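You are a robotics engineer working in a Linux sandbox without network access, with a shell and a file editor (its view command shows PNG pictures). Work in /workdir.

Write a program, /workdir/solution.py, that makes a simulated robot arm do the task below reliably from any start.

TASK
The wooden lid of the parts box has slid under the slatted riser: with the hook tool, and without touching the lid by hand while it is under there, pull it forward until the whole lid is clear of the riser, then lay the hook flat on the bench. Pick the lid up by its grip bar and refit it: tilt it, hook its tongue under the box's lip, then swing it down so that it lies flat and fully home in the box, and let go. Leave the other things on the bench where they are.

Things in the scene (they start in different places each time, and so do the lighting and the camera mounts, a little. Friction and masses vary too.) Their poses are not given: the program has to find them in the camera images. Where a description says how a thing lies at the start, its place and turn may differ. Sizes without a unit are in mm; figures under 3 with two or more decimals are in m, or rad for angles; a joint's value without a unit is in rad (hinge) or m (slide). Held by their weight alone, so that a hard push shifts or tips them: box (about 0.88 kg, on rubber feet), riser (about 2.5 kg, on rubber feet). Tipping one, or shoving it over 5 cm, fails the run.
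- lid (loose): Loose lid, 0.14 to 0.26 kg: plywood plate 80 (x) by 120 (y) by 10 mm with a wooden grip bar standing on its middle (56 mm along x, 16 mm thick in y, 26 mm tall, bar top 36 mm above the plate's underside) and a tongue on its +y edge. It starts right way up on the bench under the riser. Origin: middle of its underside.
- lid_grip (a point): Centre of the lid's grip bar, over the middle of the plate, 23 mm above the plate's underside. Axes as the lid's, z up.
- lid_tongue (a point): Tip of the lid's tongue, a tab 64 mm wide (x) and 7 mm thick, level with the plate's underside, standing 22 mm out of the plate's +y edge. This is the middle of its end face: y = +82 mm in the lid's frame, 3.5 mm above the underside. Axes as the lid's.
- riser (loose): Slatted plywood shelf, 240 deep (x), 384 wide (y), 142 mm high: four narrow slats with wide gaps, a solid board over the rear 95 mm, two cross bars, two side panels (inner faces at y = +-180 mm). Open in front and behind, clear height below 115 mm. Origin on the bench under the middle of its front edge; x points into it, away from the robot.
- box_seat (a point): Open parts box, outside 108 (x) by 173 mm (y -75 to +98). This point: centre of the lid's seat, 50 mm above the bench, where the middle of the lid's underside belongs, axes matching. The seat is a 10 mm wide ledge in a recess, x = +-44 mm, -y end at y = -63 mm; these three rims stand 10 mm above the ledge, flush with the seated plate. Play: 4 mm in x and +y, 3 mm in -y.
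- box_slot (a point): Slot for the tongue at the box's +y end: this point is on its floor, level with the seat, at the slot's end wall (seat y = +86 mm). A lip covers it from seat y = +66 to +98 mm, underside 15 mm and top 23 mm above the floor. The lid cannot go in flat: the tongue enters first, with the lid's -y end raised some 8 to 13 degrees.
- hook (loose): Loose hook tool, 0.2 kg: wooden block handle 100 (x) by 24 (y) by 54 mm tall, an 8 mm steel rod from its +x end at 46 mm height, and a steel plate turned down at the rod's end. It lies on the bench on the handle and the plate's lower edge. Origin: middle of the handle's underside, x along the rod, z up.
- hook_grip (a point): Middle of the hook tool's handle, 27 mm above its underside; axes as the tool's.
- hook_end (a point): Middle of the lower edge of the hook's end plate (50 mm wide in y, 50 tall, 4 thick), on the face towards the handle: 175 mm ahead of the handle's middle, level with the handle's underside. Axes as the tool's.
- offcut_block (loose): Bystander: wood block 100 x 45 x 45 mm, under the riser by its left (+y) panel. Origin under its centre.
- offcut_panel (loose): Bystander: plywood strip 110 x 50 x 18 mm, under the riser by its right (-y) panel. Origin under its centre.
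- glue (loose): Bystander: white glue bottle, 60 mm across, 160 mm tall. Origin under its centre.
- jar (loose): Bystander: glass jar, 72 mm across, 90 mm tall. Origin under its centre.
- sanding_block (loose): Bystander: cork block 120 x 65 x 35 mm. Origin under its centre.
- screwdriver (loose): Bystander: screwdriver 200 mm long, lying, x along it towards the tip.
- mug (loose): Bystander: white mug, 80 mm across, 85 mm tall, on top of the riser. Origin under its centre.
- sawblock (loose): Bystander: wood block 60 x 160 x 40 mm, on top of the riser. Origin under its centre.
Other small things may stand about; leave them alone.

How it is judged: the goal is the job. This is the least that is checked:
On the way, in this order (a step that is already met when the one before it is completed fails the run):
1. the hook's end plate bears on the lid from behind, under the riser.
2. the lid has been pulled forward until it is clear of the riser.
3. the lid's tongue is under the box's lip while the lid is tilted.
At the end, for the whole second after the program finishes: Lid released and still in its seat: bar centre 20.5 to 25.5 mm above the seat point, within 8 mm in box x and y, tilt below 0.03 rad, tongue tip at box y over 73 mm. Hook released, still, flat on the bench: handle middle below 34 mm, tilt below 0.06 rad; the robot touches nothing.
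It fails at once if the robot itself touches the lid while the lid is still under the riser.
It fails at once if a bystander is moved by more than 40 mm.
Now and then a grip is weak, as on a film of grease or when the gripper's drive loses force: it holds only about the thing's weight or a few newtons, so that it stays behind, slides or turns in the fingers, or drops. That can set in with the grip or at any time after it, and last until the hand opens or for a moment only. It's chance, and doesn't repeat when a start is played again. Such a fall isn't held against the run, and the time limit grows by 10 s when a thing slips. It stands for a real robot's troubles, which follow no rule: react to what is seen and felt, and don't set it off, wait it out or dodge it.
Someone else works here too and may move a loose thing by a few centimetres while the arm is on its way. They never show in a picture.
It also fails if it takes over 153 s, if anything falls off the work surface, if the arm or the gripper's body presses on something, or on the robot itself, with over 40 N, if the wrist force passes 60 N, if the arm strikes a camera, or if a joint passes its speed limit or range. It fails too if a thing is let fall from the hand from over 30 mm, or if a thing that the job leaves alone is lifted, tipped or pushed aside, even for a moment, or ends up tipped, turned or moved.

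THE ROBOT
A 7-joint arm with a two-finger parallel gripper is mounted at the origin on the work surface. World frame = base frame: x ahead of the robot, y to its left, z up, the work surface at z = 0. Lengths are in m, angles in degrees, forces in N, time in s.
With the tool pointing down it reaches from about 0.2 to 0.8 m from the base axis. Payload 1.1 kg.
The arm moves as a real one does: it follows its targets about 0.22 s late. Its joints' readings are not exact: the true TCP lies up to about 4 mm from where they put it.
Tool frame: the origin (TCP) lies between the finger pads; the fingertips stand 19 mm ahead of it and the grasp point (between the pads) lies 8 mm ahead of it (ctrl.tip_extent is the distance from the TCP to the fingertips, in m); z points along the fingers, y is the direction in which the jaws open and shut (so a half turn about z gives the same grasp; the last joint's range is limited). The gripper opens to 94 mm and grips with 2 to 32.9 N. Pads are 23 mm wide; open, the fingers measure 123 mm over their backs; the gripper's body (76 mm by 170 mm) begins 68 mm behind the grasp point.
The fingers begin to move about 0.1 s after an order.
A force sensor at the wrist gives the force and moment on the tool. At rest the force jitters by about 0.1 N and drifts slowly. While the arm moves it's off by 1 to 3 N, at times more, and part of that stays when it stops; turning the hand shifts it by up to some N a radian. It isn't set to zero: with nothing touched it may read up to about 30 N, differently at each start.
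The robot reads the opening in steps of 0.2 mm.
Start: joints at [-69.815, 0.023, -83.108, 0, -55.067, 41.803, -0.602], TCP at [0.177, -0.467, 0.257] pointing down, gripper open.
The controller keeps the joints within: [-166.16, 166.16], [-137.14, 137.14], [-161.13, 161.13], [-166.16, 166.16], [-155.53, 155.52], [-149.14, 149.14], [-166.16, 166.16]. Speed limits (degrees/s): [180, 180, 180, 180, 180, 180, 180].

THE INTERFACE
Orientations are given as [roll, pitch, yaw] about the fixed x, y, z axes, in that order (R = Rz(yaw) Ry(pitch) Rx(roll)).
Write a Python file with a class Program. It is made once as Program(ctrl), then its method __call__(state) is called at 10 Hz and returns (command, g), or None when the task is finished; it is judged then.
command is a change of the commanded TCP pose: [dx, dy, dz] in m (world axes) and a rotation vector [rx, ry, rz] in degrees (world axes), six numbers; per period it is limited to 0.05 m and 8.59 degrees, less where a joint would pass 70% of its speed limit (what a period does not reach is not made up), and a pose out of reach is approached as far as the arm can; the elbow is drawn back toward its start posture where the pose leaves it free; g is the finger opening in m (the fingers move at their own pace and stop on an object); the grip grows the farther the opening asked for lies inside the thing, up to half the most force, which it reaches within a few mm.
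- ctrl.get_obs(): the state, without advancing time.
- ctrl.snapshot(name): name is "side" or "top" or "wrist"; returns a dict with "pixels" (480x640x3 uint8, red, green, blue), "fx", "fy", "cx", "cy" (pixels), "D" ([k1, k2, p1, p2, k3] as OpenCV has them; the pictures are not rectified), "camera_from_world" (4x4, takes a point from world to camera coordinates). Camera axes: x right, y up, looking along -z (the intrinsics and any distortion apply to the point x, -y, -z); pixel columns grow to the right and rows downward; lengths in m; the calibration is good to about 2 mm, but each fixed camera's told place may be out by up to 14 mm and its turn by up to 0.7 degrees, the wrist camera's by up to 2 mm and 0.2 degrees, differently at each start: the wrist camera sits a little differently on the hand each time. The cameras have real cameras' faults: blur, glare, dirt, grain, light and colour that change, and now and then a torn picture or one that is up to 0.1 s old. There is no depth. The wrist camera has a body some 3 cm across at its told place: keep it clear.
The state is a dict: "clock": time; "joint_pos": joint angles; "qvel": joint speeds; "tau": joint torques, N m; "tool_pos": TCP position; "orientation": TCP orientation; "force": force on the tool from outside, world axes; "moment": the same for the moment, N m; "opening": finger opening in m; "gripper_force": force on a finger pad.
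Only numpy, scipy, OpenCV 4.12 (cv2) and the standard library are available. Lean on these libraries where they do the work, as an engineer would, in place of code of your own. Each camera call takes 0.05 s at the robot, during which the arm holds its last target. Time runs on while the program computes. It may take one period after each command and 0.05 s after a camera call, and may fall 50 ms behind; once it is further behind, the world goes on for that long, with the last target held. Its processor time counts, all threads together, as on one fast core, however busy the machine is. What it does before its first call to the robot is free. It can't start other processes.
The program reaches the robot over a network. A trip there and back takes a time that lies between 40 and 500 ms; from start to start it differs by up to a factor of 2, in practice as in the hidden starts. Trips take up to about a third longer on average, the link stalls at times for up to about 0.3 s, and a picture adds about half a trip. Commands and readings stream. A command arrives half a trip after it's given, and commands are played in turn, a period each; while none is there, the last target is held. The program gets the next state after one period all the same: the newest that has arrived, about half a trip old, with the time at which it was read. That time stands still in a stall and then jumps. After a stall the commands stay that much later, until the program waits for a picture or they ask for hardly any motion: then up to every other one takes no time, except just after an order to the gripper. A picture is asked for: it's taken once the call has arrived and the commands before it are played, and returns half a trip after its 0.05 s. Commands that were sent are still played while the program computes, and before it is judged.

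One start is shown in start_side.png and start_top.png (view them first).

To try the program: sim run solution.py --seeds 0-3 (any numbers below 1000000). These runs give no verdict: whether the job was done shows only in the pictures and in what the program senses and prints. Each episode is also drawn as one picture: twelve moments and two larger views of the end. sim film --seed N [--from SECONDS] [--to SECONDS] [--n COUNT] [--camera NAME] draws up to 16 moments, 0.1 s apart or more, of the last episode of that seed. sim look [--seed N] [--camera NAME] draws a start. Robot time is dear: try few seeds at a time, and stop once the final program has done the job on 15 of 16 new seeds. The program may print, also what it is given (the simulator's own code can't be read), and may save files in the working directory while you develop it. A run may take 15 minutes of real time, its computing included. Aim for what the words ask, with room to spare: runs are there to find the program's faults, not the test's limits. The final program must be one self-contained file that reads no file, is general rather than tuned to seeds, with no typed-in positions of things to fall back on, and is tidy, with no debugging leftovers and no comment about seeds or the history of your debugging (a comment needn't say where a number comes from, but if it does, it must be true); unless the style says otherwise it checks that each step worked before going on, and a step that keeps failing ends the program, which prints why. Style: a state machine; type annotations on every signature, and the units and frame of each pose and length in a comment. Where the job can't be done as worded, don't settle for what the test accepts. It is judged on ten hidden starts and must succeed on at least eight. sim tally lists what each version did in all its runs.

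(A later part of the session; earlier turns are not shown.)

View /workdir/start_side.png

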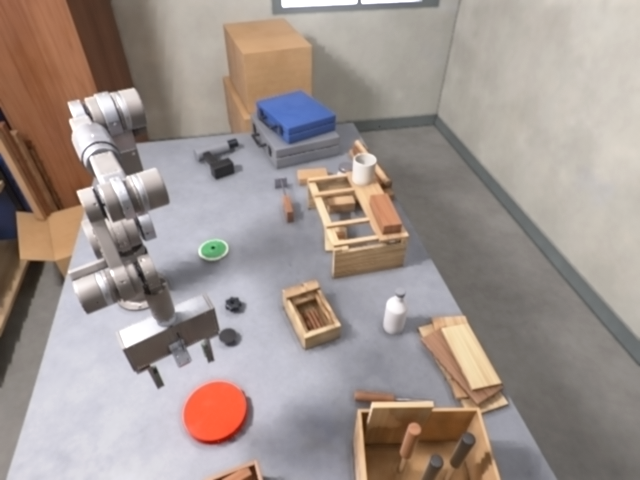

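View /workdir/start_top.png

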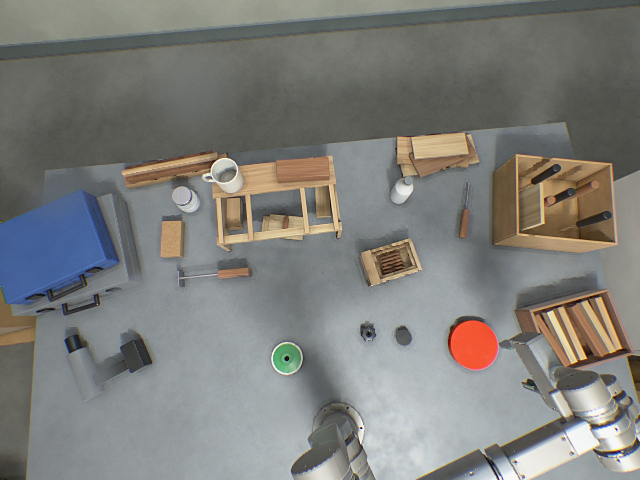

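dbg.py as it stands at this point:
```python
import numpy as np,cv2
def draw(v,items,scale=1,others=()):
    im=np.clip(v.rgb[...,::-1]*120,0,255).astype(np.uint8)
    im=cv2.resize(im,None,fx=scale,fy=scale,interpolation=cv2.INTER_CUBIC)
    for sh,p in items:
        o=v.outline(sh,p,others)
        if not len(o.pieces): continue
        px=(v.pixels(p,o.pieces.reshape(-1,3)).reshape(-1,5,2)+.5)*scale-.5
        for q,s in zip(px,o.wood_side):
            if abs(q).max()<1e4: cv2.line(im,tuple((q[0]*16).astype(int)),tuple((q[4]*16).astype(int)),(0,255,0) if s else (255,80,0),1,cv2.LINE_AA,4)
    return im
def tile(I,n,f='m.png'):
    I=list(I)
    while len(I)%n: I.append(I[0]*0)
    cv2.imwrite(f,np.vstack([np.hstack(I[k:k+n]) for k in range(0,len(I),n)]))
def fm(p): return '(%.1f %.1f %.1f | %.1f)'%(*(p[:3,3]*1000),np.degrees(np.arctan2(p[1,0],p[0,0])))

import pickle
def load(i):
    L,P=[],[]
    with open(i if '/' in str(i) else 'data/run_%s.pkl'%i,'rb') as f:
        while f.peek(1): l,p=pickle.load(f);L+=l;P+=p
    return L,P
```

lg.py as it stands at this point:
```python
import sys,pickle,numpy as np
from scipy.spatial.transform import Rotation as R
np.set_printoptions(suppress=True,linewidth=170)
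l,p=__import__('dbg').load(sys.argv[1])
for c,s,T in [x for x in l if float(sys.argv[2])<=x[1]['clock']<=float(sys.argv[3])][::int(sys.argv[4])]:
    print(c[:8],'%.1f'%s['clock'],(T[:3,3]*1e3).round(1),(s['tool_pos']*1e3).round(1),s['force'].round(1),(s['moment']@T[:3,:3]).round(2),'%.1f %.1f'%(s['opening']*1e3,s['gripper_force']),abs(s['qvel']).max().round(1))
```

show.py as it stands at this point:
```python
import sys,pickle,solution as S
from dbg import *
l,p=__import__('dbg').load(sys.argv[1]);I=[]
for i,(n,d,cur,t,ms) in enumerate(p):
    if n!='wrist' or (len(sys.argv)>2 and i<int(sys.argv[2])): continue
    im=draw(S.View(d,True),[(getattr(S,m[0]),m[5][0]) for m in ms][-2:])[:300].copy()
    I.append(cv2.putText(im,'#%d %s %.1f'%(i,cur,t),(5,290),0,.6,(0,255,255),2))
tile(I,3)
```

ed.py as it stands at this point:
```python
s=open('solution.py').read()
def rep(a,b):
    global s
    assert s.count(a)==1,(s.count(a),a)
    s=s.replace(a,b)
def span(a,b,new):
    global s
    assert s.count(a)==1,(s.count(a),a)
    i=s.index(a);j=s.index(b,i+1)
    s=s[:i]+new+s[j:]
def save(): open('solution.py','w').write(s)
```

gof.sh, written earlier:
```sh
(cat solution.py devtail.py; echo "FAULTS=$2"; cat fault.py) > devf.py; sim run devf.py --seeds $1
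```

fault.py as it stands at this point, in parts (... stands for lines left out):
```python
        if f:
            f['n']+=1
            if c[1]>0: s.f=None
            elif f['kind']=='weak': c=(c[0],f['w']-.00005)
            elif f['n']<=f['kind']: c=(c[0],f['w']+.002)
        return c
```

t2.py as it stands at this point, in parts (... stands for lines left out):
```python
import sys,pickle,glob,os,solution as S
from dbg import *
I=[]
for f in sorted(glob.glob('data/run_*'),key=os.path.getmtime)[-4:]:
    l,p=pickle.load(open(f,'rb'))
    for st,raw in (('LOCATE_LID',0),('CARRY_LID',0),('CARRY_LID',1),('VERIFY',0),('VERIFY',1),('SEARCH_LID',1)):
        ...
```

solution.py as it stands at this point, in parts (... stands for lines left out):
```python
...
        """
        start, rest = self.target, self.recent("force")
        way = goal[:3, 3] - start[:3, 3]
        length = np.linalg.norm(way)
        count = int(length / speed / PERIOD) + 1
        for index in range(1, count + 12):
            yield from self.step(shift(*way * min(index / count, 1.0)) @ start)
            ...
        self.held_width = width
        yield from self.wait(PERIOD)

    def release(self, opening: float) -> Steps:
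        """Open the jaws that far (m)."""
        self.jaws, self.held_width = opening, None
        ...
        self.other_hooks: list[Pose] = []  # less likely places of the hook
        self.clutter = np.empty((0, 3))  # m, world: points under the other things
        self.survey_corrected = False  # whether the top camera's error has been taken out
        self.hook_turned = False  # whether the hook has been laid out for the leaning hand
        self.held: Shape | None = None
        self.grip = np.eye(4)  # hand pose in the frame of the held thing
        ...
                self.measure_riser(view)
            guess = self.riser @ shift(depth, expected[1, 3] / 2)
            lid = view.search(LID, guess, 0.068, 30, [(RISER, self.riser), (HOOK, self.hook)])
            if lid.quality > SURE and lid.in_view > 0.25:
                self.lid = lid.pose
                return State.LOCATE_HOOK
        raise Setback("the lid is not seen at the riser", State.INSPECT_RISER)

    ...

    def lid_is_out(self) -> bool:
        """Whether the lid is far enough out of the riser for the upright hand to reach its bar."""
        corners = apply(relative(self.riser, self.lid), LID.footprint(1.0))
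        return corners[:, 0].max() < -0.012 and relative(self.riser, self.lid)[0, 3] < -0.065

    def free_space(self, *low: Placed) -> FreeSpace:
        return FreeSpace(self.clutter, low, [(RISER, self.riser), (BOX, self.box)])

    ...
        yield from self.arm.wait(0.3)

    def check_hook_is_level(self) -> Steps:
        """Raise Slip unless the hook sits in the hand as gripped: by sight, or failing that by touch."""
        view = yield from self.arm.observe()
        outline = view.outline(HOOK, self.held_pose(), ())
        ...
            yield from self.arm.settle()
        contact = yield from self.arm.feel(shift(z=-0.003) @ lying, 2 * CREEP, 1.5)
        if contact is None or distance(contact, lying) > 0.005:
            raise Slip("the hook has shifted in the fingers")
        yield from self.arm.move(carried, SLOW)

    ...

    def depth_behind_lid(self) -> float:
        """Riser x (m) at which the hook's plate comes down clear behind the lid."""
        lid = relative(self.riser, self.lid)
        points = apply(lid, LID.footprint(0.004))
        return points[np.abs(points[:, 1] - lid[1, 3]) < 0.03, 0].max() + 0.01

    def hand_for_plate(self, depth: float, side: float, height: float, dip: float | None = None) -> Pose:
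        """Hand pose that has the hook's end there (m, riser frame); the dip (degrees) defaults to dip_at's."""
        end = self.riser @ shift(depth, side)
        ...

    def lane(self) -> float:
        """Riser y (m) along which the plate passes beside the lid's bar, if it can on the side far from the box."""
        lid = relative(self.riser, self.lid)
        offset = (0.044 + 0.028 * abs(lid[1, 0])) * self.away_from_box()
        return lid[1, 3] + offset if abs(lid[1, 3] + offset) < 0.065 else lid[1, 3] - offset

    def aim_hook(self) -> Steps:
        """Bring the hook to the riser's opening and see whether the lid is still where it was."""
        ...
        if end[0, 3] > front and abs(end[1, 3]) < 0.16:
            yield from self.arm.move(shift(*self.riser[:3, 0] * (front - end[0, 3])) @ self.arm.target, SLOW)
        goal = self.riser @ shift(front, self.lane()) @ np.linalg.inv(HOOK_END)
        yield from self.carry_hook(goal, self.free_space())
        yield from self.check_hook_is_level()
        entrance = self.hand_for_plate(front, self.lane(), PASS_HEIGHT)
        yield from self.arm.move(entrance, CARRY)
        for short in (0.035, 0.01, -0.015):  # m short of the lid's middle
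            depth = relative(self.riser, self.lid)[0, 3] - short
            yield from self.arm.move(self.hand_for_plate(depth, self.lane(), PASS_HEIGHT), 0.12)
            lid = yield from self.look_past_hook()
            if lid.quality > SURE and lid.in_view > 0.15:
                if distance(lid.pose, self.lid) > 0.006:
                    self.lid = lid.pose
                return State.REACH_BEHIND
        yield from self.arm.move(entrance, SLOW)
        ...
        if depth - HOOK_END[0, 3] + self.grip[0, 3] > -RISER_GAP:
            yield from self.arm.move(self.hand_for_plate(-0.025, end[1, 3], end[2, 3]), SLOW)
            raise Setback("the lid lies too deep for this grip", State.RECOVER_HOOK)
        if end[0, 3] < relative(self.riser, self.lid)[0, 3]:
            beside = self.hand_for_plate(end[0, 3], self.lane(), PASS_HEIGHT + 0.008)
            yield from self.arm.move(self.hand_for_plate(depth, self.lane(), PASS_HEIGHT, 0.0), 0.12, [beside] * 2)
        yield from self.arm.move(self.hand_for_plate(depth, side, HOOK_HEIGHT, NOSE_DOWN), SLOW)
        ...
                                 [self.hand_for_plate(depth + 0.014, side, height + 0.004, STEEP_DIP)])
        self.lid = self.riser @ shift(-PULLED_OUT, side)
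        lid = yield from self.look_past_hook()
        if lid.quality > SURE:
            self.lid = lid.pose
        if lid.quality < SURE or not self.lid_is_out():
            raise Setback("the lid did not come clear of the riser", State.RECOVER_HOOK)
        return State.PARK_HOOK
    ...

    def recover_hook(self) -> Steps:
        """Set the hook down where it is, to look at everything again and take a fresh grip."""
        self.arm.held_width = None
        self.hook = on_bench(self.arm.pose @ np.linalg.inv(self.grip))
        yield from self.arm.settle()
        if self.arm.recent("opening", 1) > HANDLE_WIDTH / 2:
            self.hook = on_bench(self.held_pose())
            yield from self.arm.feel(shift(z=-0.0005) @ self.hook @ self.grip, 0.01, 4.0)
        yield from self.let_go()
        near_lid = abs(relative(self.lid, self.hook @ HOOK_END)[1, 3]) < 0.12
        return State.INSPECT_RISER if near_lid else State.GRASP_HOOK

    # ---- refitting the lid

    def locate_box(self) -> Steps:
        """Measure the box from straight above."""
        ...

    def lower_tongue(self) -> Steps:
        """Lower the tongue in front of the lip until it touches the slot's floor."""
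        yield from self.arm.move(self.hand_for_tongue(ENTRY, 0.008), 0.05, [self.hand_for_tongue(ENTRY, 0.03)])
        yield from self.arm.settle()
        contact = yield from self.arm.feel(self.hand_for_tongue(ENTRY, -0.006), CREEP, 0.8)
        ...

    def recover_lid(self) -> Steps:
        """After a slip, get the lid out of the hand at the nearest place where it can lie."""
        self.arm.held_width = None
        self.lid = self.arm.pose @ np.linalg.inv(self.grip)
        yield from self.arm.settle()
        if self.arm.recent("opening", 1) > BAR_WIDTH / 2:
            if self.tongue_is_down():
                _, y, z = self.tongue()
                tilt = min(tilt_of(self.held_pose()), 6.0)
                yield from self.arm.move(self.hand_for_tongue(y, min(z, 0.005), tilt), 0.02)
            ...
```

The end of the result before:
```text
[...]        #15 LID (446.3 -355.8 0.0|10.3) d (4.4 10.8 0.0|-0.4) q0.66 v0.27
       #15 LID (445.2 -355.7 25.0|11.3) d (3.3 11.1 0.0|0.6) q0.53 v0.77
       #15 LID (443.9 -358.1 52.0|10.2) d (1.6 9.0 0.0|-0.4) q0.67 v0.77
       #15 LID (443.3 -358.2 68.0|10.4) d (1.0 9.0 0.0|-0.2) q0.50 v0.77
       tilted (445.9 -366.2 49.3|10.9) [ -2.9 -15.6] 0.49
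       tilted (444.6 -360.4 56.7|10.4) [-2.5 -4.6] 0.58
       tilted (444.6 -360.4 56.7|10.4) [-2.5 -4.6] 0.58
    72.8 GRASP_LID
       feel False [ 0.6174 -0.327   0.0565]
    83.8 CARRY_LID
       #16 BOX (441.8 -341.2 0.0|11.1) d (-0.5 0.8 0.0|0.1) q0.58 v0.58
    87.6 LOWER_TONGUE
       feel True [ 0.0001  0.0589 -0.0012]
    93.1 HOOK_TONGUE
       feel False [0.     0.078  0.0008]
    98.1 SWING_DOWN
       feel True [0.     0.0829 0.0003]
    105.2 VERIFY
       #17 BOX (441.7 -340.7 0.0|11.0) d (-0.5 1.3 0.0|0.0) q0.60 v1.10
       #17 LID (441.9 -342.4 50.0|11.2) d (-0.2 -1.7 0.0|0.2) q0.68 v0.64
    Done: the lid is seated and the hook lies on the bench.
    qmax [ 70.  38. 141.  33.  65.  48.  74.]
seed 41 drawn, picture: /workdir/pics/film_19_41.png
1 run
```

```bash
cd /workdir; cat > pk.py <<'E'
import sys
from dbg import *
for f in sys.argv[1:]:
    l,p=load(f);F=np.array([x[1]['force'] for x in l]);d=np.linalg.norm(F-np.median(F,0),axis=1);o={}
    for x,k in zip(l,d):
        if k>o.get(x[0],(8,))[0]:o[x[0]]=(round(float(k),1),round(x[1]['clock'],1))
    print(f,o)
E
python3 pk.py 57514 13956; python3 lg.py 57514 21 29 3; python3 lg.py 13956 31 34 5; python3 lg.py 13956 63 68 2; python3 lg.py 57514 9.7 20.3 3; python3 show.py 57514 5
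```

View /workdir/m.png

```text
57514 {'AIM_HOOK': (10.7, 24.6), 'RECOVER_HOOK': (31.8, 27.6)}
13956 {'RECOVER_LID': (34.5, 66.9), 'CARRY_LID': (16.1, 84.6)}
AIM_HOOK 21.0 [416.3 143.7  61. ] [496.  250.9  58.7] [-1.6  0.3 -1.1] [-0.06  0.38  0.06] 24.1 16.3 3.1
AIM_HOOK 21.3 [409.8  85.9  61. ] [480.1 238.   63.6] [-1.7  1.1  0.1] [-0.09  0.38  0.09] 24.1 16.3 24.7
AIM_HOOK 21.6 [430.4  43.2  61. ] [449.6 203.9  64.3] [-2.5 -0.3  0. ] [-0.12  0.36  0.1 ] 24.0 16.0 33.9
AIM_HOOK 21.8 [439.3  39.4  61. ] [427.4 167.2  64.5] [-3.3  0.4 -1.2] [-0.12  0.38  0.09] 24.0 16.0 31.1
AIM_HOOK 22.2 [439.3  39.4  61. ] [414.1  94.2  65.1] [-2.1 -1.9  2.2] [-0.21  0.18  0.02] 24.0 16.0 22.3
AIM_HOOK 22.5 [439.3  39.4  61. ] [426.5  51.5  61.6] [-1.7 -0.2  0.8] [0.   0.22 0.03] 24.0 16.0 15.6
AIM_HOOK 22.8 [439.3  39.4  61. ] [438.5  40.7  61.7] [-2.6  1.1  3.9] [ 0.13  0.09 -0.  ] 24.0 16.0 2.1
AIM_HOOK 24.0 [439.8  39.5  59.4] [439.8  39.4  61.7] [-1.9  1.7  5.5] [ 0.29 -0.17 -0.04] 24.0 16.0 0.1
AIM_HOOK 24.2 [439.9  39.5  57. ] [439.8  39.4  61.7] [-1.7  1.6  5.6] [ 0.31 -0.21 -0.04] 24.0 16.0 0.1
AIM_HOOK 24.6 [439.8  39.4  61.7] [440.2  39.3  61.7] [-3.9  1.  11.5] [ 0.21 -0.32 -0.05] 24.0 16.0 0.7
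RECOVER_ 24.9 [439.8  39.4  61.7] [441.8  39.3  61.6] [-4.6  0.6 15.5] [ 0.09 -0.62 -0.08] 24.0 16.0 0.9
RECOVER_ 25.1 [439.8  39.4  59.8] [443.2  39.5  61.6] [-5.2  0.4 17. ] [ 0.07 -0.69 -0.06] 24.0 16.0 1.0
RECOVER_ 25.4 [439.9  39.4  56.9] [443.9  39.5  61.6] [-5.2  0.3 18. ] [ 0.06 -0.75 -0.05] 24.0 16.0 0.1
RECOVER_ 25.8 [439.9  39.4  54. ] [443.8  39.5  61.6] [ 0.3  0.9 13. ] [ 0.25 -1.17 -0.08] 24.0 16.0 0.1
RECOVER_ 26.1 [439.9  39.4  51.1] [443.8  39.5  61.6] [ 0.4  1.  13. ] [ 0.24 -1.18 -0.08] 24.0 16.0 0.1
RECOVER_ 26.4 [439.9  39.4  48.2] [443.9  39.5  61.6] [-5.1  0.3 15.8] [ 0.07 -0.58 -0.06] 24.0 16.0 0.3
RECOVER_ 26.7 [439.9  39.4  45.3] [446.   40.   61.5] [-5.6  0.5 19.5] [ 0.1  -0.79 -0.05] 24.0 16.0 1.2
RECOVER_ 27.0 [446.9  40.   61.5] [448.2  40.2  61.3] [-7.1  0.2 24.1] [-0.01 -1.1  -0.04] 24.0 16.0 1.8
RECOVER_ 27.3 [446.9  40.   61.5] [450.7  40.5  61. ] [-7.6  0.4 29. ] [-0.07 -1.48  0.  ] 23.9 16.5 1.3
RECOVER_ 27.6 [446.9  40.   61.5] [451.9  40.6  59.7] [-7.8  0.3 30.4] [ 0.   -1.64  0.  ] 23.9 16.5 1.0
RECOVER_ 27.9 [446.9  40.   61.5] [448.1  38.2  59.6] [-1.2  1.3  6. ] [ 0.12 -0.55 -0.03] 23.9 16.5 2.7
RECOVER_ 28.2 [446.9  40.   69. ] [445.1  39.   58.7] [-1.8  0.6  1.3] [-0.    0.21  0.02] 51.9 0.0 1.2
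RECOVER_ 28.5 [446.9  40.  104.6] [445.7  39.6  59.7] [-2.2  0.4  1. ] [-0.01  0.2   0.03] 52.1 0.0 0.1
RECOVER_ 28.8 [446.9  40.  121.5] [445.9  39.7  59.9] [-2.2  0.5  1.1] [0.   0.2  0.03] 52.1 0.0 0.1
PULL 31.0 [517.9   8.7  55.3] [560.2   9.2  48.4] [-1.9 -0.5  2.3] [-0.03  0.2  -0.01] 24.1 16.3 6.0
PULL 31.5 [488.8   8.3  58.6] [533.2   9.2  53.1] [-2.1  0.3  1.4] [-0.05  0.32 -0.  ] 24.1 16.2 9.1
PULL 32.0 [459.6   7.9  61.9] [504.6   8.4  56.4] [-2.1 -0.1  1.6] [-0.05  0.29 -0.  ] 24.1 8.9 9.5
PULL 32.5 [430.5   7.5  65.3] [475.    8.4  59.8] [-1.2 -0.6  1. ] [-0.04  0.28 -0.01] 24.1 8.8 9.9
PULL 33.0 [407.9   7.2  67.9] [445.9   7.7  63.1] [-1.   0.4  1.7] [-0.04  0.26 -0.01] 24.1 8.8 10.2
PULL 33.5 [414.8  15.   69. ] [418.2   7.7  66.3] [-1.6  0.2  1.2] [-0.04  0.26 -0.  ] 24.1 8.9 9.2
LOWER_TO 63.0 [ 429.2 -360.4  134.2] [ 428.5 -359.7  134.5] [-1.9 -0.2  1.8] [ 0.1   0.09 -0.02] 15.9 16.4 0.6
LOWER_TO 63.9 [ 431.9 -359.9  131. ] [ 428.8 -360.5  134.5] [-2.  -0.2  1.8] [ 0.1   0.08 -0.01] 16.0 16.0 0.1
LOWER_TO 64.0 [ 434.9 -359.3  123.5] [ 428.8 -360.5  134.5] [-2.  -0.3  1.8] [ 0.1   0.08 -0.01] 16.0 16.0 0.2
LOWER_TO 64.2 [ 436.3 -359.   115.1] [ 428.8 -360.6  134.5] [-2.1 -0.3  1.8] [ 0.1   0.09 -0.02] 16.0 16.0 0.2
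LOWER_TO 64.5 [ 436.6 -359.   108.7] [ 430.3 -361.6  133.4] [-2.   0.1  3.6] [ 0.06  0.05 -0.02] 16.0 16.0 2.2
LOWER_TO 64.7 [ 436.6 -359.   106.5] [ 431.4 -362.9  129.1] [-2.2  0.1  3.7] [ 0.04  0.07 -0.02] 16.0 16.0 3.3
RECOVER_ 64.9 [ 436.6 -359.   106.5] [ 436.4 -362.6  123.4] [-2.   0.2  3.4] [ 0.04  0.07 -0.01] 0.8 0.0 2.9
RECOVER_ 65.1 [ 436.6 -359.   106.5] [ 438.  -361.2  116.5] [-5.3  3.6 21.5] [ 0.35  0.62 -0.01] 0.4 9.4 1.4
RECOVER_ 65.3 [ 436.6 -359.   106.5] [ 438.2 -361.2  116.2] [-9.4  7.7 32. ] [0.88 1.24 0.01] 0.4 14.8 0.4
RECOVER_ 65.5 [ 436.6 -359.   106.5] [ 438.3 -361.1  116.2] [-10.8   8.8  34.5] [1.02 1.43 0.01] 0.4 16.3 0.2
RECOVER_ 65.7 [ 436.6 -359.   106.5] [ 438.3 -361.1  116.1] [-11.    9.1  35.3] [1.06 1.46 0.  ] 0.4 16.6 0.1
RECOVER_ 65.9 [ 436.6 -359.   106.5] [ 438.3 -361.1  116.1] [-11.    9.   35.2] [1.06 1.47 0.01] 0.4 16.7 0.1
RECOVER_ 66.1 [ 436.6 -359.   106.5] [ 438.3 -361.1  116.1] [-10.9   9.1  35.4] [1.07 1.48 0.01] 0.4 16.7 0.1
RECOVER_ 66.3 [ 436.6 -359.   106.5] [ 438.3 -361.1  116.1] [-11.    9.   35.3] [1.07 1.47 0.01] 0.4 16.7 0.1
RECOVER_ 66.5 [ 436.6 -359.   106.5] [ 438.3 -361.1  116.1] [-11.1   9.   35.4] [1.07 1.47 0.01] 0.4 16.7 0.2
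RECOVER_ 66.7 [ 436.6 -359.   106.5] [ 438.3 -361.1  116.1] [-11.    9.   35.3] [1.07 1.47 0.  ] 0.4 16.7 0.1
RECOVER_ 66.9 [ 436.6 -359.   106.5] [ 438.3 -361.1  116.1] [-11.1   9.1  35.4] [1.07 1.47 0.  ] 0.4 16.7 0.1
RECOVER_ 67.1 [ 436.6 -359.   106.5] [ 438.8 -361.8  116.3] [-9.9  4.5 33.9] [0.29 1.54 0.02] 2.8 15.4 3.2
RECOVER_ 67.3 [ 436.6 -359.   106.5] [ 445.5 -370.   119.6] [ -1.8 -11.2  35.9] [-2.68  0.62  0.08] 35.8 13.5 3.9
RECOVER_ 67.5 [ 436.6 -359.   114. ] [ 438.  -361.8  107.6] [-1.8  0.1  3.5] [ 0.05  0.06 -0.02] 51.9 0.0 1.4
RECOVER_ 67.7 [ 436.6 -359.   136.5] [ 437.4 -360.2  106.7] [-2.1 -0.2  3.6] [ 0.04  0.07 -0.02] 52.1 0.0 0.6
RECOVER_ 67.9 [ 436.6 -359.   159. ] [ 436.9 -359.4  106.3] [-2.  -0.3  3.5] [ 0.04  0.07 -0.02] 52.1 0.0 0.2
GRASP_HO 11.0 [530.8 185.  239.9] [536.2 182.3 240. ] [-1.1  0.2  1.5] [-0.02 -0.02  0.03] 50.0 0.0 0.1
GRASP_HO 11.3 [503.8 198.3 235.9] [536.2 182.3 240. ] [-1.1  0.3  1.5] [-0.01 -0.02  0.03] 50.0 0.0 0.1
GRASP_HO 11.6 [471.6 214.1 218.6] [536.2 182.3 240. ] [-0.9  0.1  1.7] [-0.01 -0.03  0.04] 50.0 0.0 4.3
GRASP_HO 11.9 [441.6 228.8 159.7] [527.3 188.1 234.5] [-1.4 -0.7  1.4] [-0.01 -0.05  0.03] 50.0 0.0 50.0
GRASP_HO 12.2 [437.7 230.7 115. ] [502.5 200.5 229.8] [-1.6  1.   1.7] [-0.   -0.05  0.03] 50.0 0.0 76.3
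GRASP_HO 12.5 [437.7 230.7 115. ] [476.3 213.6 214.8] [-0.2  0.3  2. ] [-0.   -0.05  0.03] 50.0 0.0 79.6
GRASP_HO 12.8 [437.7 230.7 115. ] [444.5 227.3 156.3] [-2.2  1.   1.9] [ 0.   -0.05  0.03] 50.0 0.0 39.0
GRASP_HO 13.1 [437.7 230.7 115. ] [437.9 230.4 118.8] [-1.5  0.2  0.6] [-0.02 -0.06  0.03] 50.0 0.0 3.3
GRASP_HO 14.5 [440.8 231.7 113.9] [437.8 230.7 115. ] [-1.3  0.5  1.4] [-0.02 -0.06  0.03] 50.0 0.0 0.1
GRASP_HO 14.8 [455.7 236.8 108.7] [437.8 230.7 115. ] [-1.3  0.4  1.4] [-0.02 -0.07  0.03] 50.0 0.0 0.1
GRASP_HO 15.1 [473.5 242.8 102.4] [437.7 230.7 114.8] [-1.1  0.8  1.9] [ 0.01 -0.07  0.04] 50.0 0.0 1.2
GRASP_HO 15.4 [490.7 248.7  96.4] [442.5 232.1 109.5] [-1.6  0.2  1.1] [-0.01 -0.03  0.04] 50.0 0.0 15.5
GRASP_HO 15.7 [497.4 250.9  94. ] [456.8 237.  106.4] [-1.5  0.   1.5] [-0.01  0.04  0.04] 50.0 0.0 22.4
GRASP_HO 16.0 [497.4 250.9  85.8] [475.2 243.1  99.8] [-1.4 -0.3  0.5] [-0.01  0.12  0.04] 50.0 0.0 23.1
GRASP_HO 16.3 [497.4 250.9  72.9] [489.6 247.9  94.6] [-2.2  0.8  1.7] [-0.02  0.18  0.04] 50.0 0.0 17.3
GRASP_HO 16.6 [497.4 250.9  72. ] [496.4 250.5  93.2] [-2.1  0.4  1.1] [-0.01  0.21  0.03] 50.0 0.0 3.6
GRASP_HO 16.9 [497.4 250.9  72. ] [498.6 251.6  88.7] [-2.   0.4  1.6] [-0.01  0.21  0.03] 50.0 0.0 4.5
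GRASP_HO 17.2 [497.4 250.9  72. ] [497.3 250.9  75.2] [-2.  -0.2  1. ] [-0.01  0.22  0.03] 50.0 0.0 2.6
GRASP_HO 17.5 [497.4 250.9  63.3] [497.4 250.9  72.4] [-1.9  0.3  1.1] [-0.02  0.21  0.03] 50.0 0.0 0.3
GRASP_HO 17.8 [497.4 250.9  44.9] [497.5 251.   72.2] [-2.1 -0.   1.2] [-0.01  0.22  0.03] 50.0 0.0 0.1
GRASP_HO 18.1 [497.4 250.9  41. ] [497.5 251.1  72.1] [-2.1 -0.   1.1] [-0.02  0.21  0.03] 50.0 0.0 0.6
GRASP_HO 18.4 [497.4 250.9  41. ] [497.4 250.7  63.5] [-2.8  0.3  1.1] [-0.02  0.22  0.03] 50.0 0.0 5.1
GRASP_HO 18.7 [497.4 250.9  41. ] [497.  250.6  46.3] [-1.9 -0.2  0.7] [-0.02  0.22  0.03] 50.0 0.0 4.0
GRASP_HO 19.0 [497.4 250.9  41. ] [497.1 251.1  41.7] [-1.8  0.   1.1] [-0.02  0.22  0.03] 50.0 0.0 0.7
GRASP_HO 19.3 [497.4 250.9  41. ] [497.3 251.1  41.2] [-2.5  0.3  1.4] [ 0.05  0.27 -0.  ] 24.1 16.3 0.8
GRASP_HO 19.6 [497.4 250.9  44.3] [497.3 251.1  41.2] [-2.4 -0.2  1.5] [-0.01  0.29  0.02] 24.1 16.3 0.6
GRASP_HO 19.9 [497.4 250.9  57.7] [497.4 251.2  41.2] [-2.5 -0.2  1.5] [-0.03  0.29  0.03] 24.1 16.3 0.8
AIM_HOOK 20.2 [495.4 249.4  61. ] [497.5 251.3  41.2] [-2.4 -0.3  2.5] [-0.03  0.24  0.02] 24.1 16.3 0.1
```

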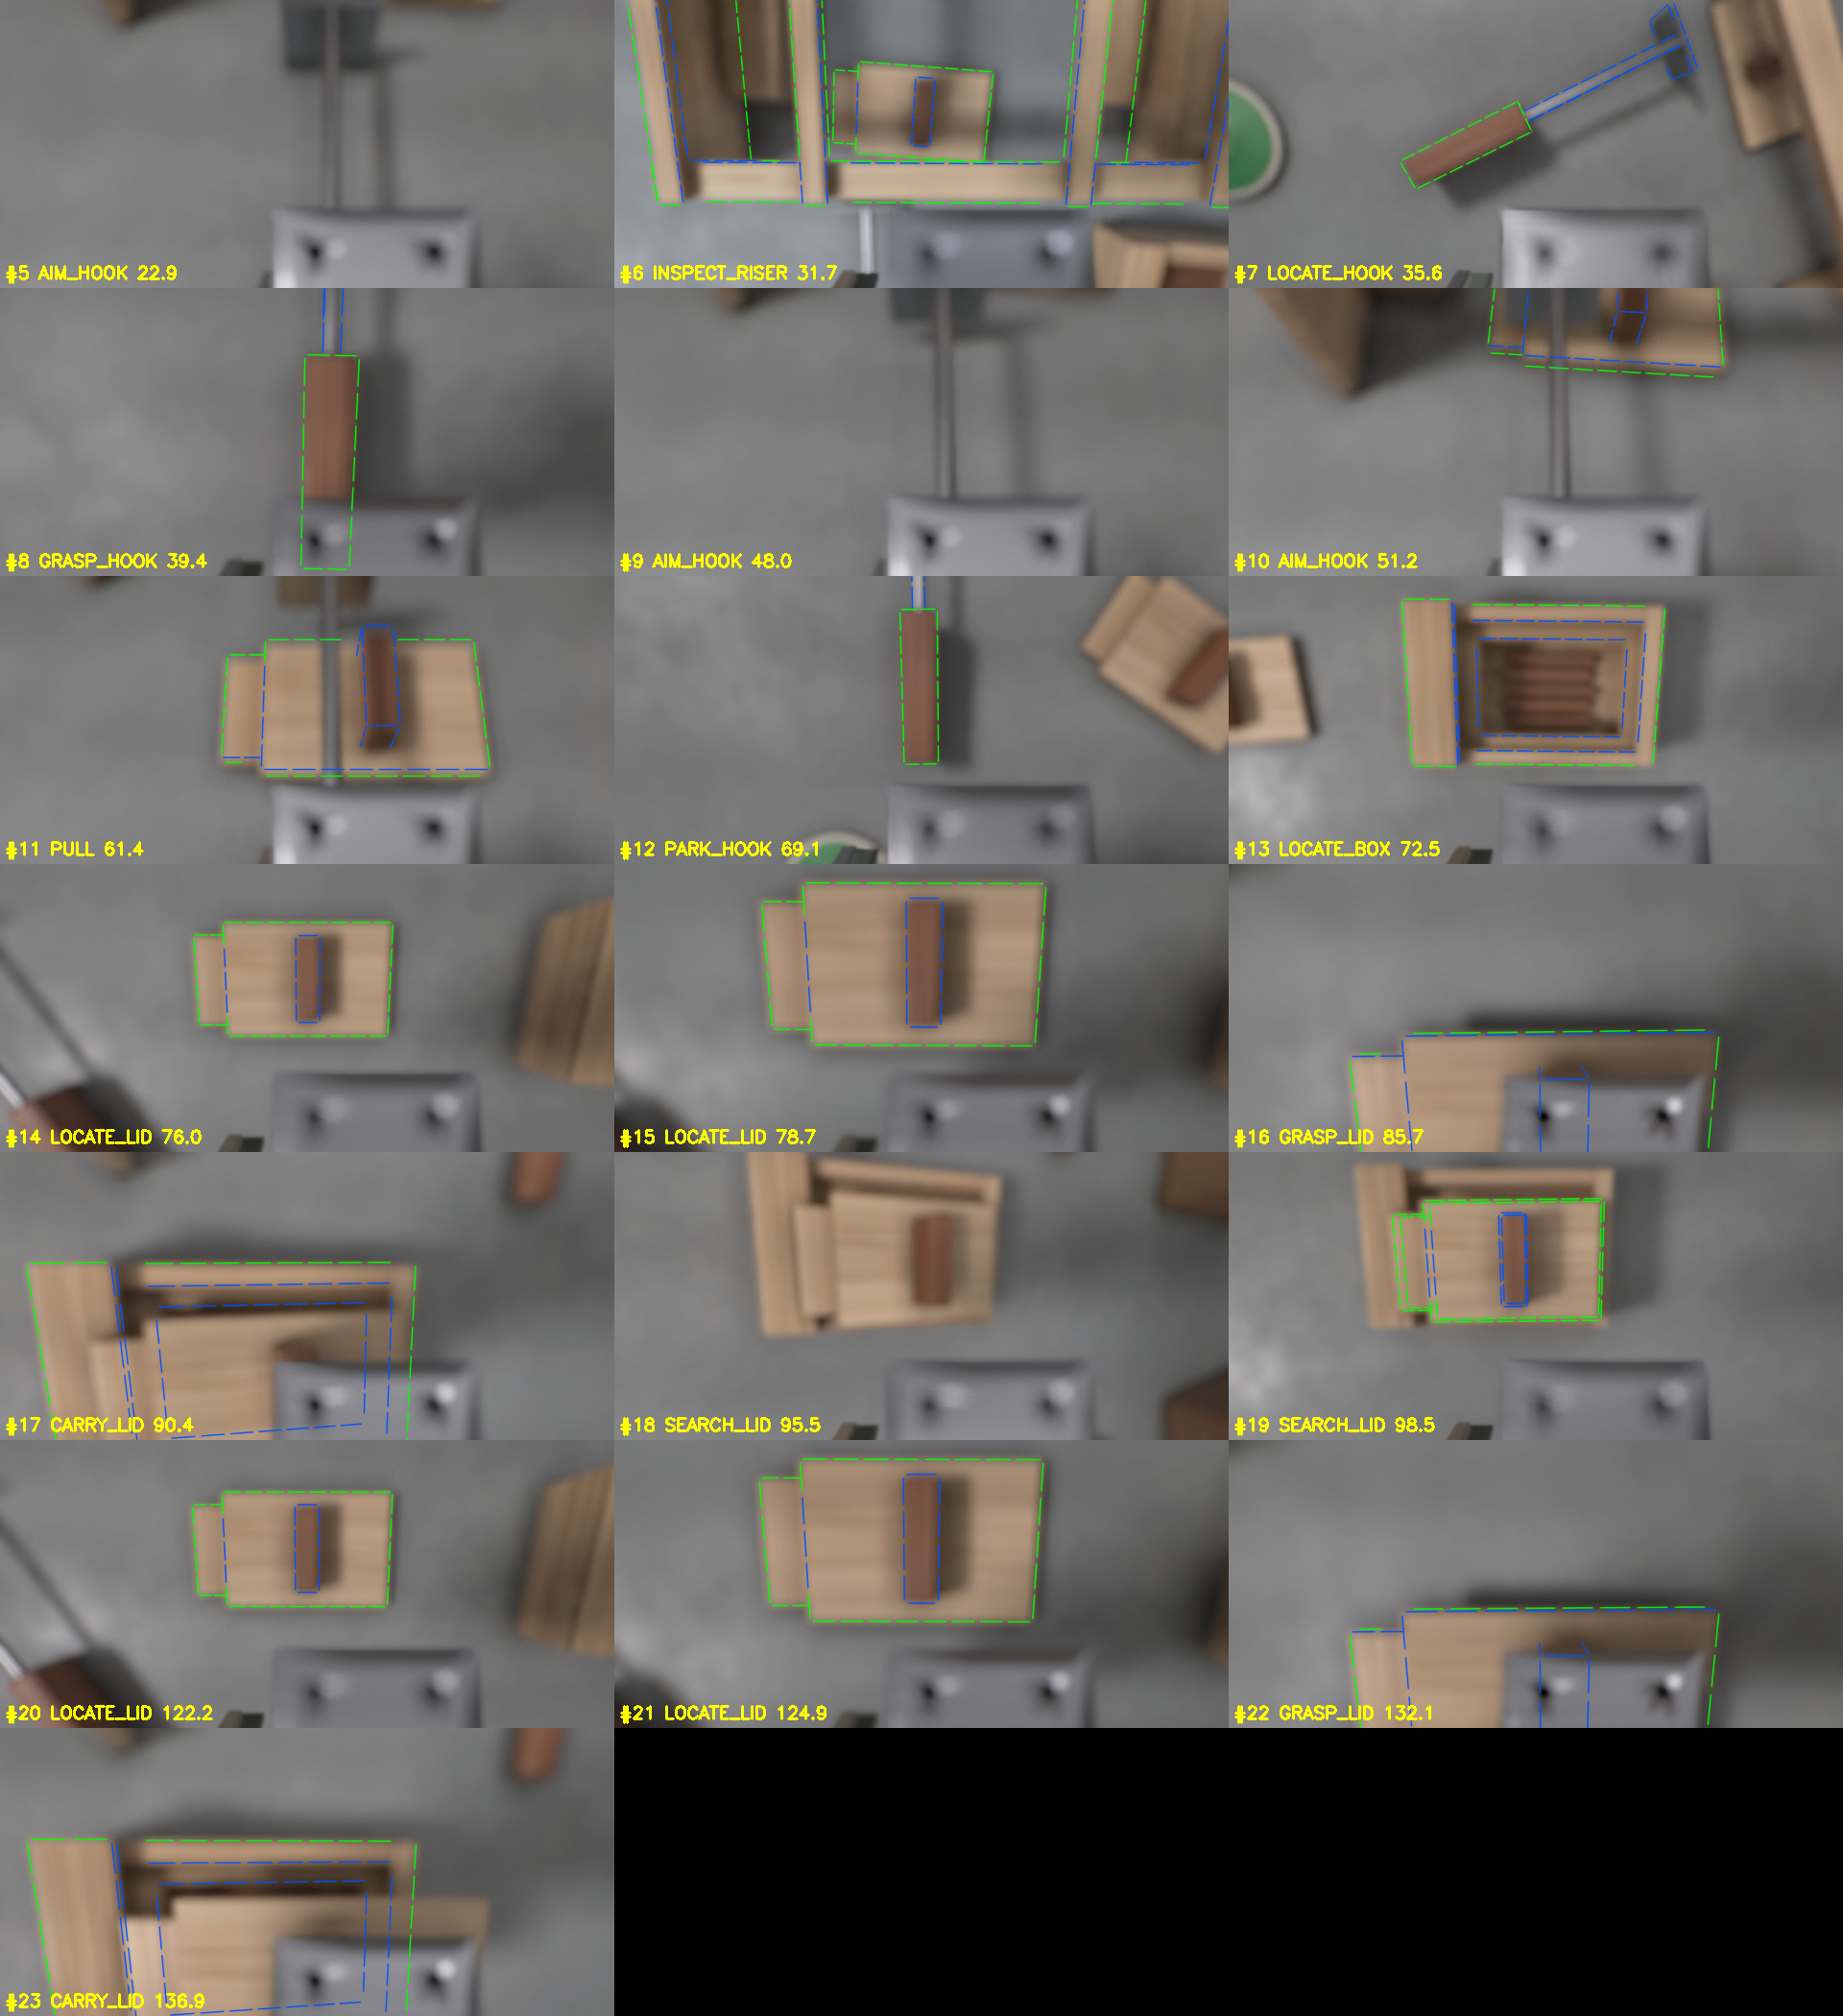

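```bash
cd /workdir; python3 - <<'E'
from ed import *
rep("        length = np.linalg.norm(way)\n","        length = max(np.linalg.norm(way), 1e-6)\n")
rep("    def release(",'''    def abandon_hold(self) -> Steps:
        """After a slip, take back any descent still to come and stop; returns whether the jaws are still filled."""
        self.held_width = None
        yield from self.step(shift(z=np.clip(self.pose[2, 3] - self.target[2, 3], 0.0, 0.025)) @ self.target)
        yield from self.wait(0.5)
        yield from self.settle()
        return self.recent("opening", 1) > 0.008

    def release(''')
span("        self.arm.held_width = None\n        self.hook = on_bench(self.arm.pose","    # ---- refitting",'''        self.hook = on_bench(self.arm.pose @ np.linalg.inv(self.grip))
        if (yield from self.arm.abandon_hold()):
            self.hook = on_bench(self.held_pose())
            if tilt_of(self.held_pose()) > 1.0:
                yield from self.arm.move(at_height(self.hook @ self.grip, self.arm.target[2, 3]), SLOW)
                yield from self.arm.wait(0.5)
            yield from self.arm.feel(self.hook @ self.grip, 2 * CREEP, 4.0)
        yield from self.let_go()
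        return State.GRASP_HOOK if self.lid_known else State.INSPECT_RISER

''')
span("        self.arm.held_width = None\n        self.lid = self.arm.pose","            if self.tongue_is_down():\n                _, y",'''        self.lid = self.arm.pose @ np.linalg.inv(self.grip)
        if (yield from self.arm.abandon_hold()):
''')
rep('''            raise Slip("the hook has shifted in the fingers")''','''            self.hook = on_bench(self.held_pose())
            yield from self.let_go()
            raise Setback("the hook has shifted in the fingers", State.GRASP_HOOK)''')
rep('"""Raise Slip unless the hook sits in the hand as gripped: by','"""Check that the hook sits in the hand as gripped: by')
rep("        self.hook_turned = False  #","        self.lid_known = False  # whether the lid has been seen since the hook last came near it\n        self.hook_turned = False  #")
rep("                self.lid = lid.pose\n                return State.LOCATE_HOOK","                self.lid, self.lid_known = lid.pose, True\n                return State.LOCATE_HOOK")
rep("        yield from self.arm.move(entrance, CARRY)\n","        yield from self.arm.move(entrance, CARRY)\n        self.lid_known = False\n")
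rep("        if end[0, 3] < relative(self.riser, self.lid)[0, 3]:\n","        self.lid_known = False\n        if end[0, 3] < relative(self.riser, self.lid)[0, 3]:\n")
rep("        if lid.quality > SURE:\n            self.lid = lid.pose\n        if lid.quality < SURE or not self.lid_is_out():","        if lid.quality > SURE and lid.in_view > 0.25:\n            self.lid, self.lid_known = lid.pose, True\n        if not (self.lid_known and self.lid_is_out()):")
rep("        yield from self.carry_hook(goal, self.free_space())","        yield from self.carry_hook(goal, self.free_space((BAR, self.lid)))")
span("        corners = apply(relative(self.riser, self.lid), LID.footprint(1.0))","    def free_space",'''        lid = relative(self.riser, self.lid)
        rear = apply(lid, LID.footprint(1.0))[:, 0].max()  # m, riser x
        return (rear < -0.012 and lid[0, 3] < -0.065) or abs(lid[1, 3]) > 0.3

''')
rep("self.hand_for_tongue(ENTRY, 0.008), 0.05,","self.hand_for_tongue(ENTRY, 0.007), 0.03,")
save()
f=open('fault.py').read()
f=f.replace("        f=s.f\n","        f=s.f;gf=st['gripper_force']\n").replace("c=(c[0],f['w']-.00005)","f['g']=f.get('g',f['w'])+(.00003 if gf>2.5 and f['n']>8 else 0);c=(c[0],f['g'])")
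open('fault.py','w').write(f)
E
cat > t4.py <<'E'
import sys,glob,time,solution as S
from dbg import *
for f in sorted(glob.glob('data/run_*')):
    l,p=load(f)
    for i,(n,d,cur,t,ms) in enumerate(p):
        if cur=='AIM_HOOK' and ms:
            v=S.View(d,True);r=ms[0][4][0][1]
            k=v.search(S.RISER,r,.044,3);k0=v.refine(S.RISER,r)
            print(f[9:-4],fm(S.relative(r,k.pose)),'%.2f %.2f'%k[1:],fm(S.relative(r,k0.pose)),'%.2f'%k0.quality)
E
python3 t4.py; bash gof.sh 42 "[('PULL',6,4,False),('GRASP_LID',45,'weak',True)]"; bash gof.sh 43 "[('AIM_HOOK',0,'weak',True),('CARRY_LID',14,4,True)]"
```

```text
13956 (4.1 3.9 0.0 | -0.6) 0.39 0.18 (4.5 3.8 0.0 | -0.5) 0.39
33291 (-2.2 4.6 0.0 | -2.6) 0.39 0.14 (2.6 3.4 0.0 | -0.9) 0.38
46959 (9.4 1.4 0.0 | 1.1) 0.48 0.22 (10.9 1.2 0.0 | 1.6) 0.48
57514 (1.2 1.4 0.0 | -1.8) 0.38 0.22 (0.9 1.5 0.0 | -1.9) 0.38
57697 (2.1 -2.7 0.0 | 1.1) 0.39 0.11 (2.0 -2.7 0.0 | 1.1) 0.39
5825 (9.8 -1.5 0.0 | -1.7) 0.40 0.14 (9.5 -1.5 0.0 | -1.6) 0.41
60844 (1.3 5.4 0.0 | -3.3) 0.31 0.19 (1.9 5.4 0.0 | -3.1) 0.31
75901 (8.3 -2.4 0.0 | -0.7) 0.39 0.14 (8.2 -2.4 0.0 | -0.6) 0.39
81442 (11.6 -2.3 0.0 | -1.7) 0.39 0.18 (11.3 -2.3 0.0 | -1.6) 0.39
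seed 42: ran (143.57 s, 4.61 s of it while the program computed)
  peaks (forces smoothed over 0.04 s; joint_speed as a share of its limit): {'wrist_N': 11.21, 'joint_speed': 0.42}
  printed:
    0.0 SURVEY
       hooks (378.7 360.7 0.0|5.8)1.09 (548.1 -508.8 0.0|16.6)0.67
    0.0 INSPECT_RISER
    id 84361
       #2 RISER (515.1 -5.1 0.0|0.3) d (-7.6 6.5 0.0|-0.1) q0.45 v2.19
       #2 LID (569.1 13.4 0.0|8.5) d (-6.0 8.4 0.0|8.3) q0.47 v0.56
    5.8 LOCATE_HOOK
       #3 HOOK (371.5 362.7 0.0|6.2) d (-0.0 -4.5 0.0|0.4) q0.53 v1.06
    9.5 GRASP_HOOK
       #4 HOOK (373.4 362.5 0.0|7.4) d (1.9 -0.4 0.0|1.2) q0.58 v0.19
    20.0 AIM_HOOK
       #6 LID (570.4 14.0 0.0|7.8) d (1.5 0.4 0.0|-0.7) q0.44 v0.46
    27.9 REACH_BEHIND
    33.1 PULL
       INJECT ('PULL', 6, 4, False) 33.7
    PULL failed: the jaws lost their hold
    34.5 RECOVER_HOOK
       feel True [0.5508 0.0139 0.017 ]
    39.5 INSPECT_RISER
       #7 RISER (515.2 -5.1 0.0|0.2) d (0.0 0.0 0.0|-0.1) q0.48 v2.00
       #7 LID (535.3 6.0 0.0|-1.3) d (-39.8 1.9 0.0|-1.5) q0.28 v0.32
       #8 LID (534.9 17.1 0.0|0.2) d (79.8 13.0 0.0|0.0) q0.45 v0.45
    45.4 LOCATE_HOOK
       #9 HOOK (377.2 13.4 0.0|0.6) d (1.3 0.9 0.0|0.3) q0.41 v0.78
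    49.0 GRASP_HOOK
       #10 HOOK (398.2 13.1 0.0|0.2) d (20.9 -0.5 0.0|-0.3) q0.61 v0.19
       #11 HOOK (398.2 13.0 0.0|0.6) d (0.1 -0.2 0.0|0.3) q0.59 v0.18
    61.9 REACH_BEHIND
    64.5 PULL
       #12 LID (426.2 14.6 0.0|0.0) d (3.1 -2.1 0.0|-0.2) q0.44 v0.61
    68.9 PARK_HOOK
       #13 HOOK (376.2 200.3 0.0|39.8) d (1.1 -0.5 0.0|-0.2) q0.64 v0.32
    77.8 LOCATE_BOX
       #14 BOX (485.3 -325.1 0.0|-13.3) d (3.2 3.6 0.0|-0.6) q0.59 v1.46
    81.5 LOCATE_LID
       #15 LID (425.0 15.3 0.0|-0.0) d (-1.2 0.7 0.0|-0.0) q0.55 v0.70
       #16 LID (424.8 15.2 0.0|-0.1) d (-0.1 -0.2 0.0|-0.1) q0.50 v0.70
    87.8 GRASP_LID
       INJECT ('GRASP_LID', 45, 'weak', True) 93.3833
       #17 LID (424.0 7.3 24.9|-0.1) d (-0.7 -7.5 0.0|0.0) q0.44 v0.35
    GRASP_LID failed: the lid has shifted in the fingers
    94.9 RECOVER_LID
    96.7 RETURN_LID
       feel False [-0.1556  0.3972 -0.05  ]
    103.3 LOCATE_LID
       #18 LID (420.3 15.6 0.0|-0.1) d (-4.5 0.5 0.0|-0.0) q0.55 v0.70
       #19 LID (420.2 15.7 0.0|-0.2) d (-0.1 0.0 0.0|-0.1) q0.51 v0.70
    108.0 GRASP_LID
       #20 LID (420.9 16.2 24.9|0.1) d (0.8 0.0 -0.0|0.2) q0.38 v0.35
    115.2 CARRY_LID
       #21 BOX (484.9 -324.9 0.0|-13.3) d (-0.4 0.1 0.0|-0.1) q0.53 v0.58
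    120.2 LOWER_TONGUE
       feel True [-0.0001  0.0589  0.0007]
    126.0 HOOK_TONGUE
       feel False [0.     0.078  0.0027]
    131.2 SWING_DOWN
       feel True [0.0012 0.0825 0.0008]
    139.4 VERIFY
       #22 BOX (485.0 -328.9 0.0|-13.1) d (0.6 -3.7 0.0|0.1) q0.55 v1.10
       #22 LID (486.1 -324.8 50.0|-13.2) d (0.2 4.2 0.0|-0.1) q0.58 v0.64
    Done: the lid is seated and the hook lies on the bench.
    qmax [ 70.  49. 143.  32.  64.  43.  74.]
seed 42 drawn, picture: /workdir/pics/film_20_42.png
1 run
seed 43: ran (171.33 s, 6.15 s of it while the program computed)
  peaks (forces smoothed over 0.04 s; joint_speed as a share of its limit): {'wrist_N': 17.93, 'joint_speed': 0.5}
  printed:
    0.0 SURVEY
       hooks (569.6 238.1 0.0|-179.1)0.98 (566.7 237.8 0.0|4.0)0.90
    0.0 INSPECT_RISER
    id 16170
       #2 RISER (610.3 -42.3 0.0|0.4) d (0.4 -5.7 0.0|-1.4) q0.41 v2.11
       #2 LID (670.8 -57.5 0.0|-4.9) d (0.5 -8.5 0.0|-5.4) q0.48 v0.64
    5.2 LOCATE_HOOK
       #3 HOOK (575.6 230.1 0.0|-179.5) d (-5.4 2.4 0.0|-0.4) q0.58 v1.06
    8.3 GRASP_HOOK
       #4 HOOK (571.8 227.6 0.0|-179.3) d (3.9 2.5 0.0|0.2) q0.52 v0.26
    16.7 TURN_HOOK
    21.4 GRASP_HOOK
       #5 HOOK (461.3 201.4 0.0|81.0) d (1.6 -1.0 0.0|1.0) q0.62 v0.19
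    31.5 AIM_HOOK
       INJECT ('AIM_HOOK', 0, 'weak', True) 31.4833
       feel False [ 0.5855 -0.0116 -0.003 ]
    AIM_HOOK failed: the hook has shifted in the fingers
    40.6 GRASP_HOOK
       #7 HOOK (397.0 -14.9 0.0|2.4) d (-13.5 -2.0 0.0|2.0) q0.50 v0.22
       #8 HOOK (396.6 -14.7 0.0|2.3) d (-0.4 0.2 0.0|-0.1) q0.53 v0.18
    51.0 AIM_HOOK
       #10 LID (671.5 -57.3 0.0|-4.9) d (0.6 0.3 0.0|-0.0) q0.51 v0.48
    55.0 REACH_BEHIND
    59.8 PULL
       #11 LID (523.3 -60.9 0.0|0.2) d (4.9 -2.3 0.0|-0.2) q0.53 v0.69
    64.6 PARK_HOOK
       #12 HOOK (406.0 139.7 0.0|29.5) d (0.7 -0.7 0.0|-0.5) q0.63 v0.32
    71.9 LOCATE_BOX
       #13 BOX (439.9 -323.1 0.0|7.1) d (3.5 1.9 0.0|-0.8) q0.62 v1.46
    75.0 LOCATE_LID
       #14 LID (521.8 -61.2 0.0|0.3) d (-1.5 -0.3 0.0|0.2) q0.57 v0.70
       #15 LID (521.7 -61.2 0.0|0.3) d (-0.0 0.0 0.0|-0.0) q0.52 v0.70
    80.1 GRASP_LID
       #16 LID (521.2 -62.0 24.8|0.6) d (-0.4 -0.3 0.0|0.3) q0.50 v0.35
    86.3 CARRY_LID
       INJECT ('CARRY_LID', 14, 4, True) 88.3167
    CARRY_LID failed: the jaws lost their hold
    89.3 RECOVER_LID
    92.1 SEARCH_LID
       #18 LID (513.8 -88.0 0.0|7.2) d (23.5 67.9 0.0|4.6) q0.57 v1.02
    96.4 LOCATE_LID
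       #19 LID (513.8 -88.8 0.0|7.5) d (-0.1 -0.8 0.0|0.3) q0.57 v0.70
       #20 LID (513.7 -88.6 0.0|7.4) d (-0.1 0.1 0.0|-0.1) q0.51 v0.70
    101.0 GRASP_LID
       #21 LID (513.5 -90.6 24.9|7.7) d (-0.4 -0.6 0.0|0.4) q0.50 v0.35
    107.2 CARRY_LID
       #22 BOX (439.9 -322.6 0.0|7.5) d (0.0 0.5 0.0|0.3) q0.57 v0.58
    111.4 LOWER_TONGUE
       feel True [0.0001 0.0587 0.0001]
    116.5 HOOK_TONGUE
       feel False [-0.      0.078   0.0021]
    121.0 SWING_DOWN
       feel True [0.0007 0.0822 0.0001]
    128.7 VERIFY
       #23 BOX (440.3 -324.8 0.0|7.2) d (0.2 -1.7 0.0|0.1) q0.62 v1.10
       #23 LID (441.1 -328.2 50.0|7.4) d (0.4 -3.5 0.0|0.2) q0.56 v0.67
       #24 BOX (440.3 -324.8 0.0|7.2) d (0.2 -1.7 0.0|0.0) q0.62 v1.10
       #24 LID (441.2 -328.2 50.0|7.3) d (0.4 -3.6 0.0|0.1) q0.56 v0.67
    VERIFY failed: the lid is not seated
    131.1 SEARCH_LID
       #26 BOX (440.3 -324.7 0.0|7.2) d (0.2 -1.6 0.0|0.0) q0.62 v1.10
       #26 LID (441.0 -327.9 50.0|7.3) d (0.3 -3.3 0.0|0.1) q0.56 v0.61
       #26 LID (447.0 -329.1 0.0|8.8) d (5.5 -7.1 0.0|1.6) q0.49 v0.19
       #26 LID (442.7 -328.2 25.0|7.9) d (1.4 -5.6 0.0|0.8) q0.38 v0.70
       #26 LID (441.0 -328.1 52.0|7.2) d (-0.2 -5.3 0.0|0.1) q0.49 v0.70
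       #26 LID (447.4 -328.9 68.0|8.4) d (6.0 -6.9 0.0|1.2) q0.29 v0.70
       tilted (440.8 -326.7 49.9|7.5) [0.  3.7] 0.46
       tilted (440.9 -326.8 50.0|7.3) [0.  3.8] 0.46
       tilted (440.8 -326.8 49.9|7.4) [0.  3.7] 0.46
    136.2 GRASP_LID
       feel False [ 0.6141 -0.3051  0.0558]
    147.1 CARRY_LID
       #27 BOX (440.1 -323.7 0.0|7.2) d (0.1 -0.6 0.0|0.0) q0.57 v0.58
    151.5 LOWER_TONGUE
       feel True [-0.0001  0.0586  0.0002]
    156.7 HOOK_TONGUE
       feel False [-0.      0.078   0.0022]
    161.5 SWING_DOWN
       feel True [0.0009 0.0822 0.0054]
    167.8 VERIFY
       #28 BOX (439.1 -325.5 0.0|7.0) d (-1.1 -2.3 0.0|-0.1) q0.62 v1.10
       #28 LID (441.5 -324.3 50.0|7.4) d (2.5 0.8 0.0|0.4) q0.60 v0.64
    Done: the lid is seated and the hook lies on the bench.
    qmax [ 70.  38. 141.  34.  64.  49. 126.]
seed 43 drawn, picture: /workdir/pics/film_21_43.png
1 run
```

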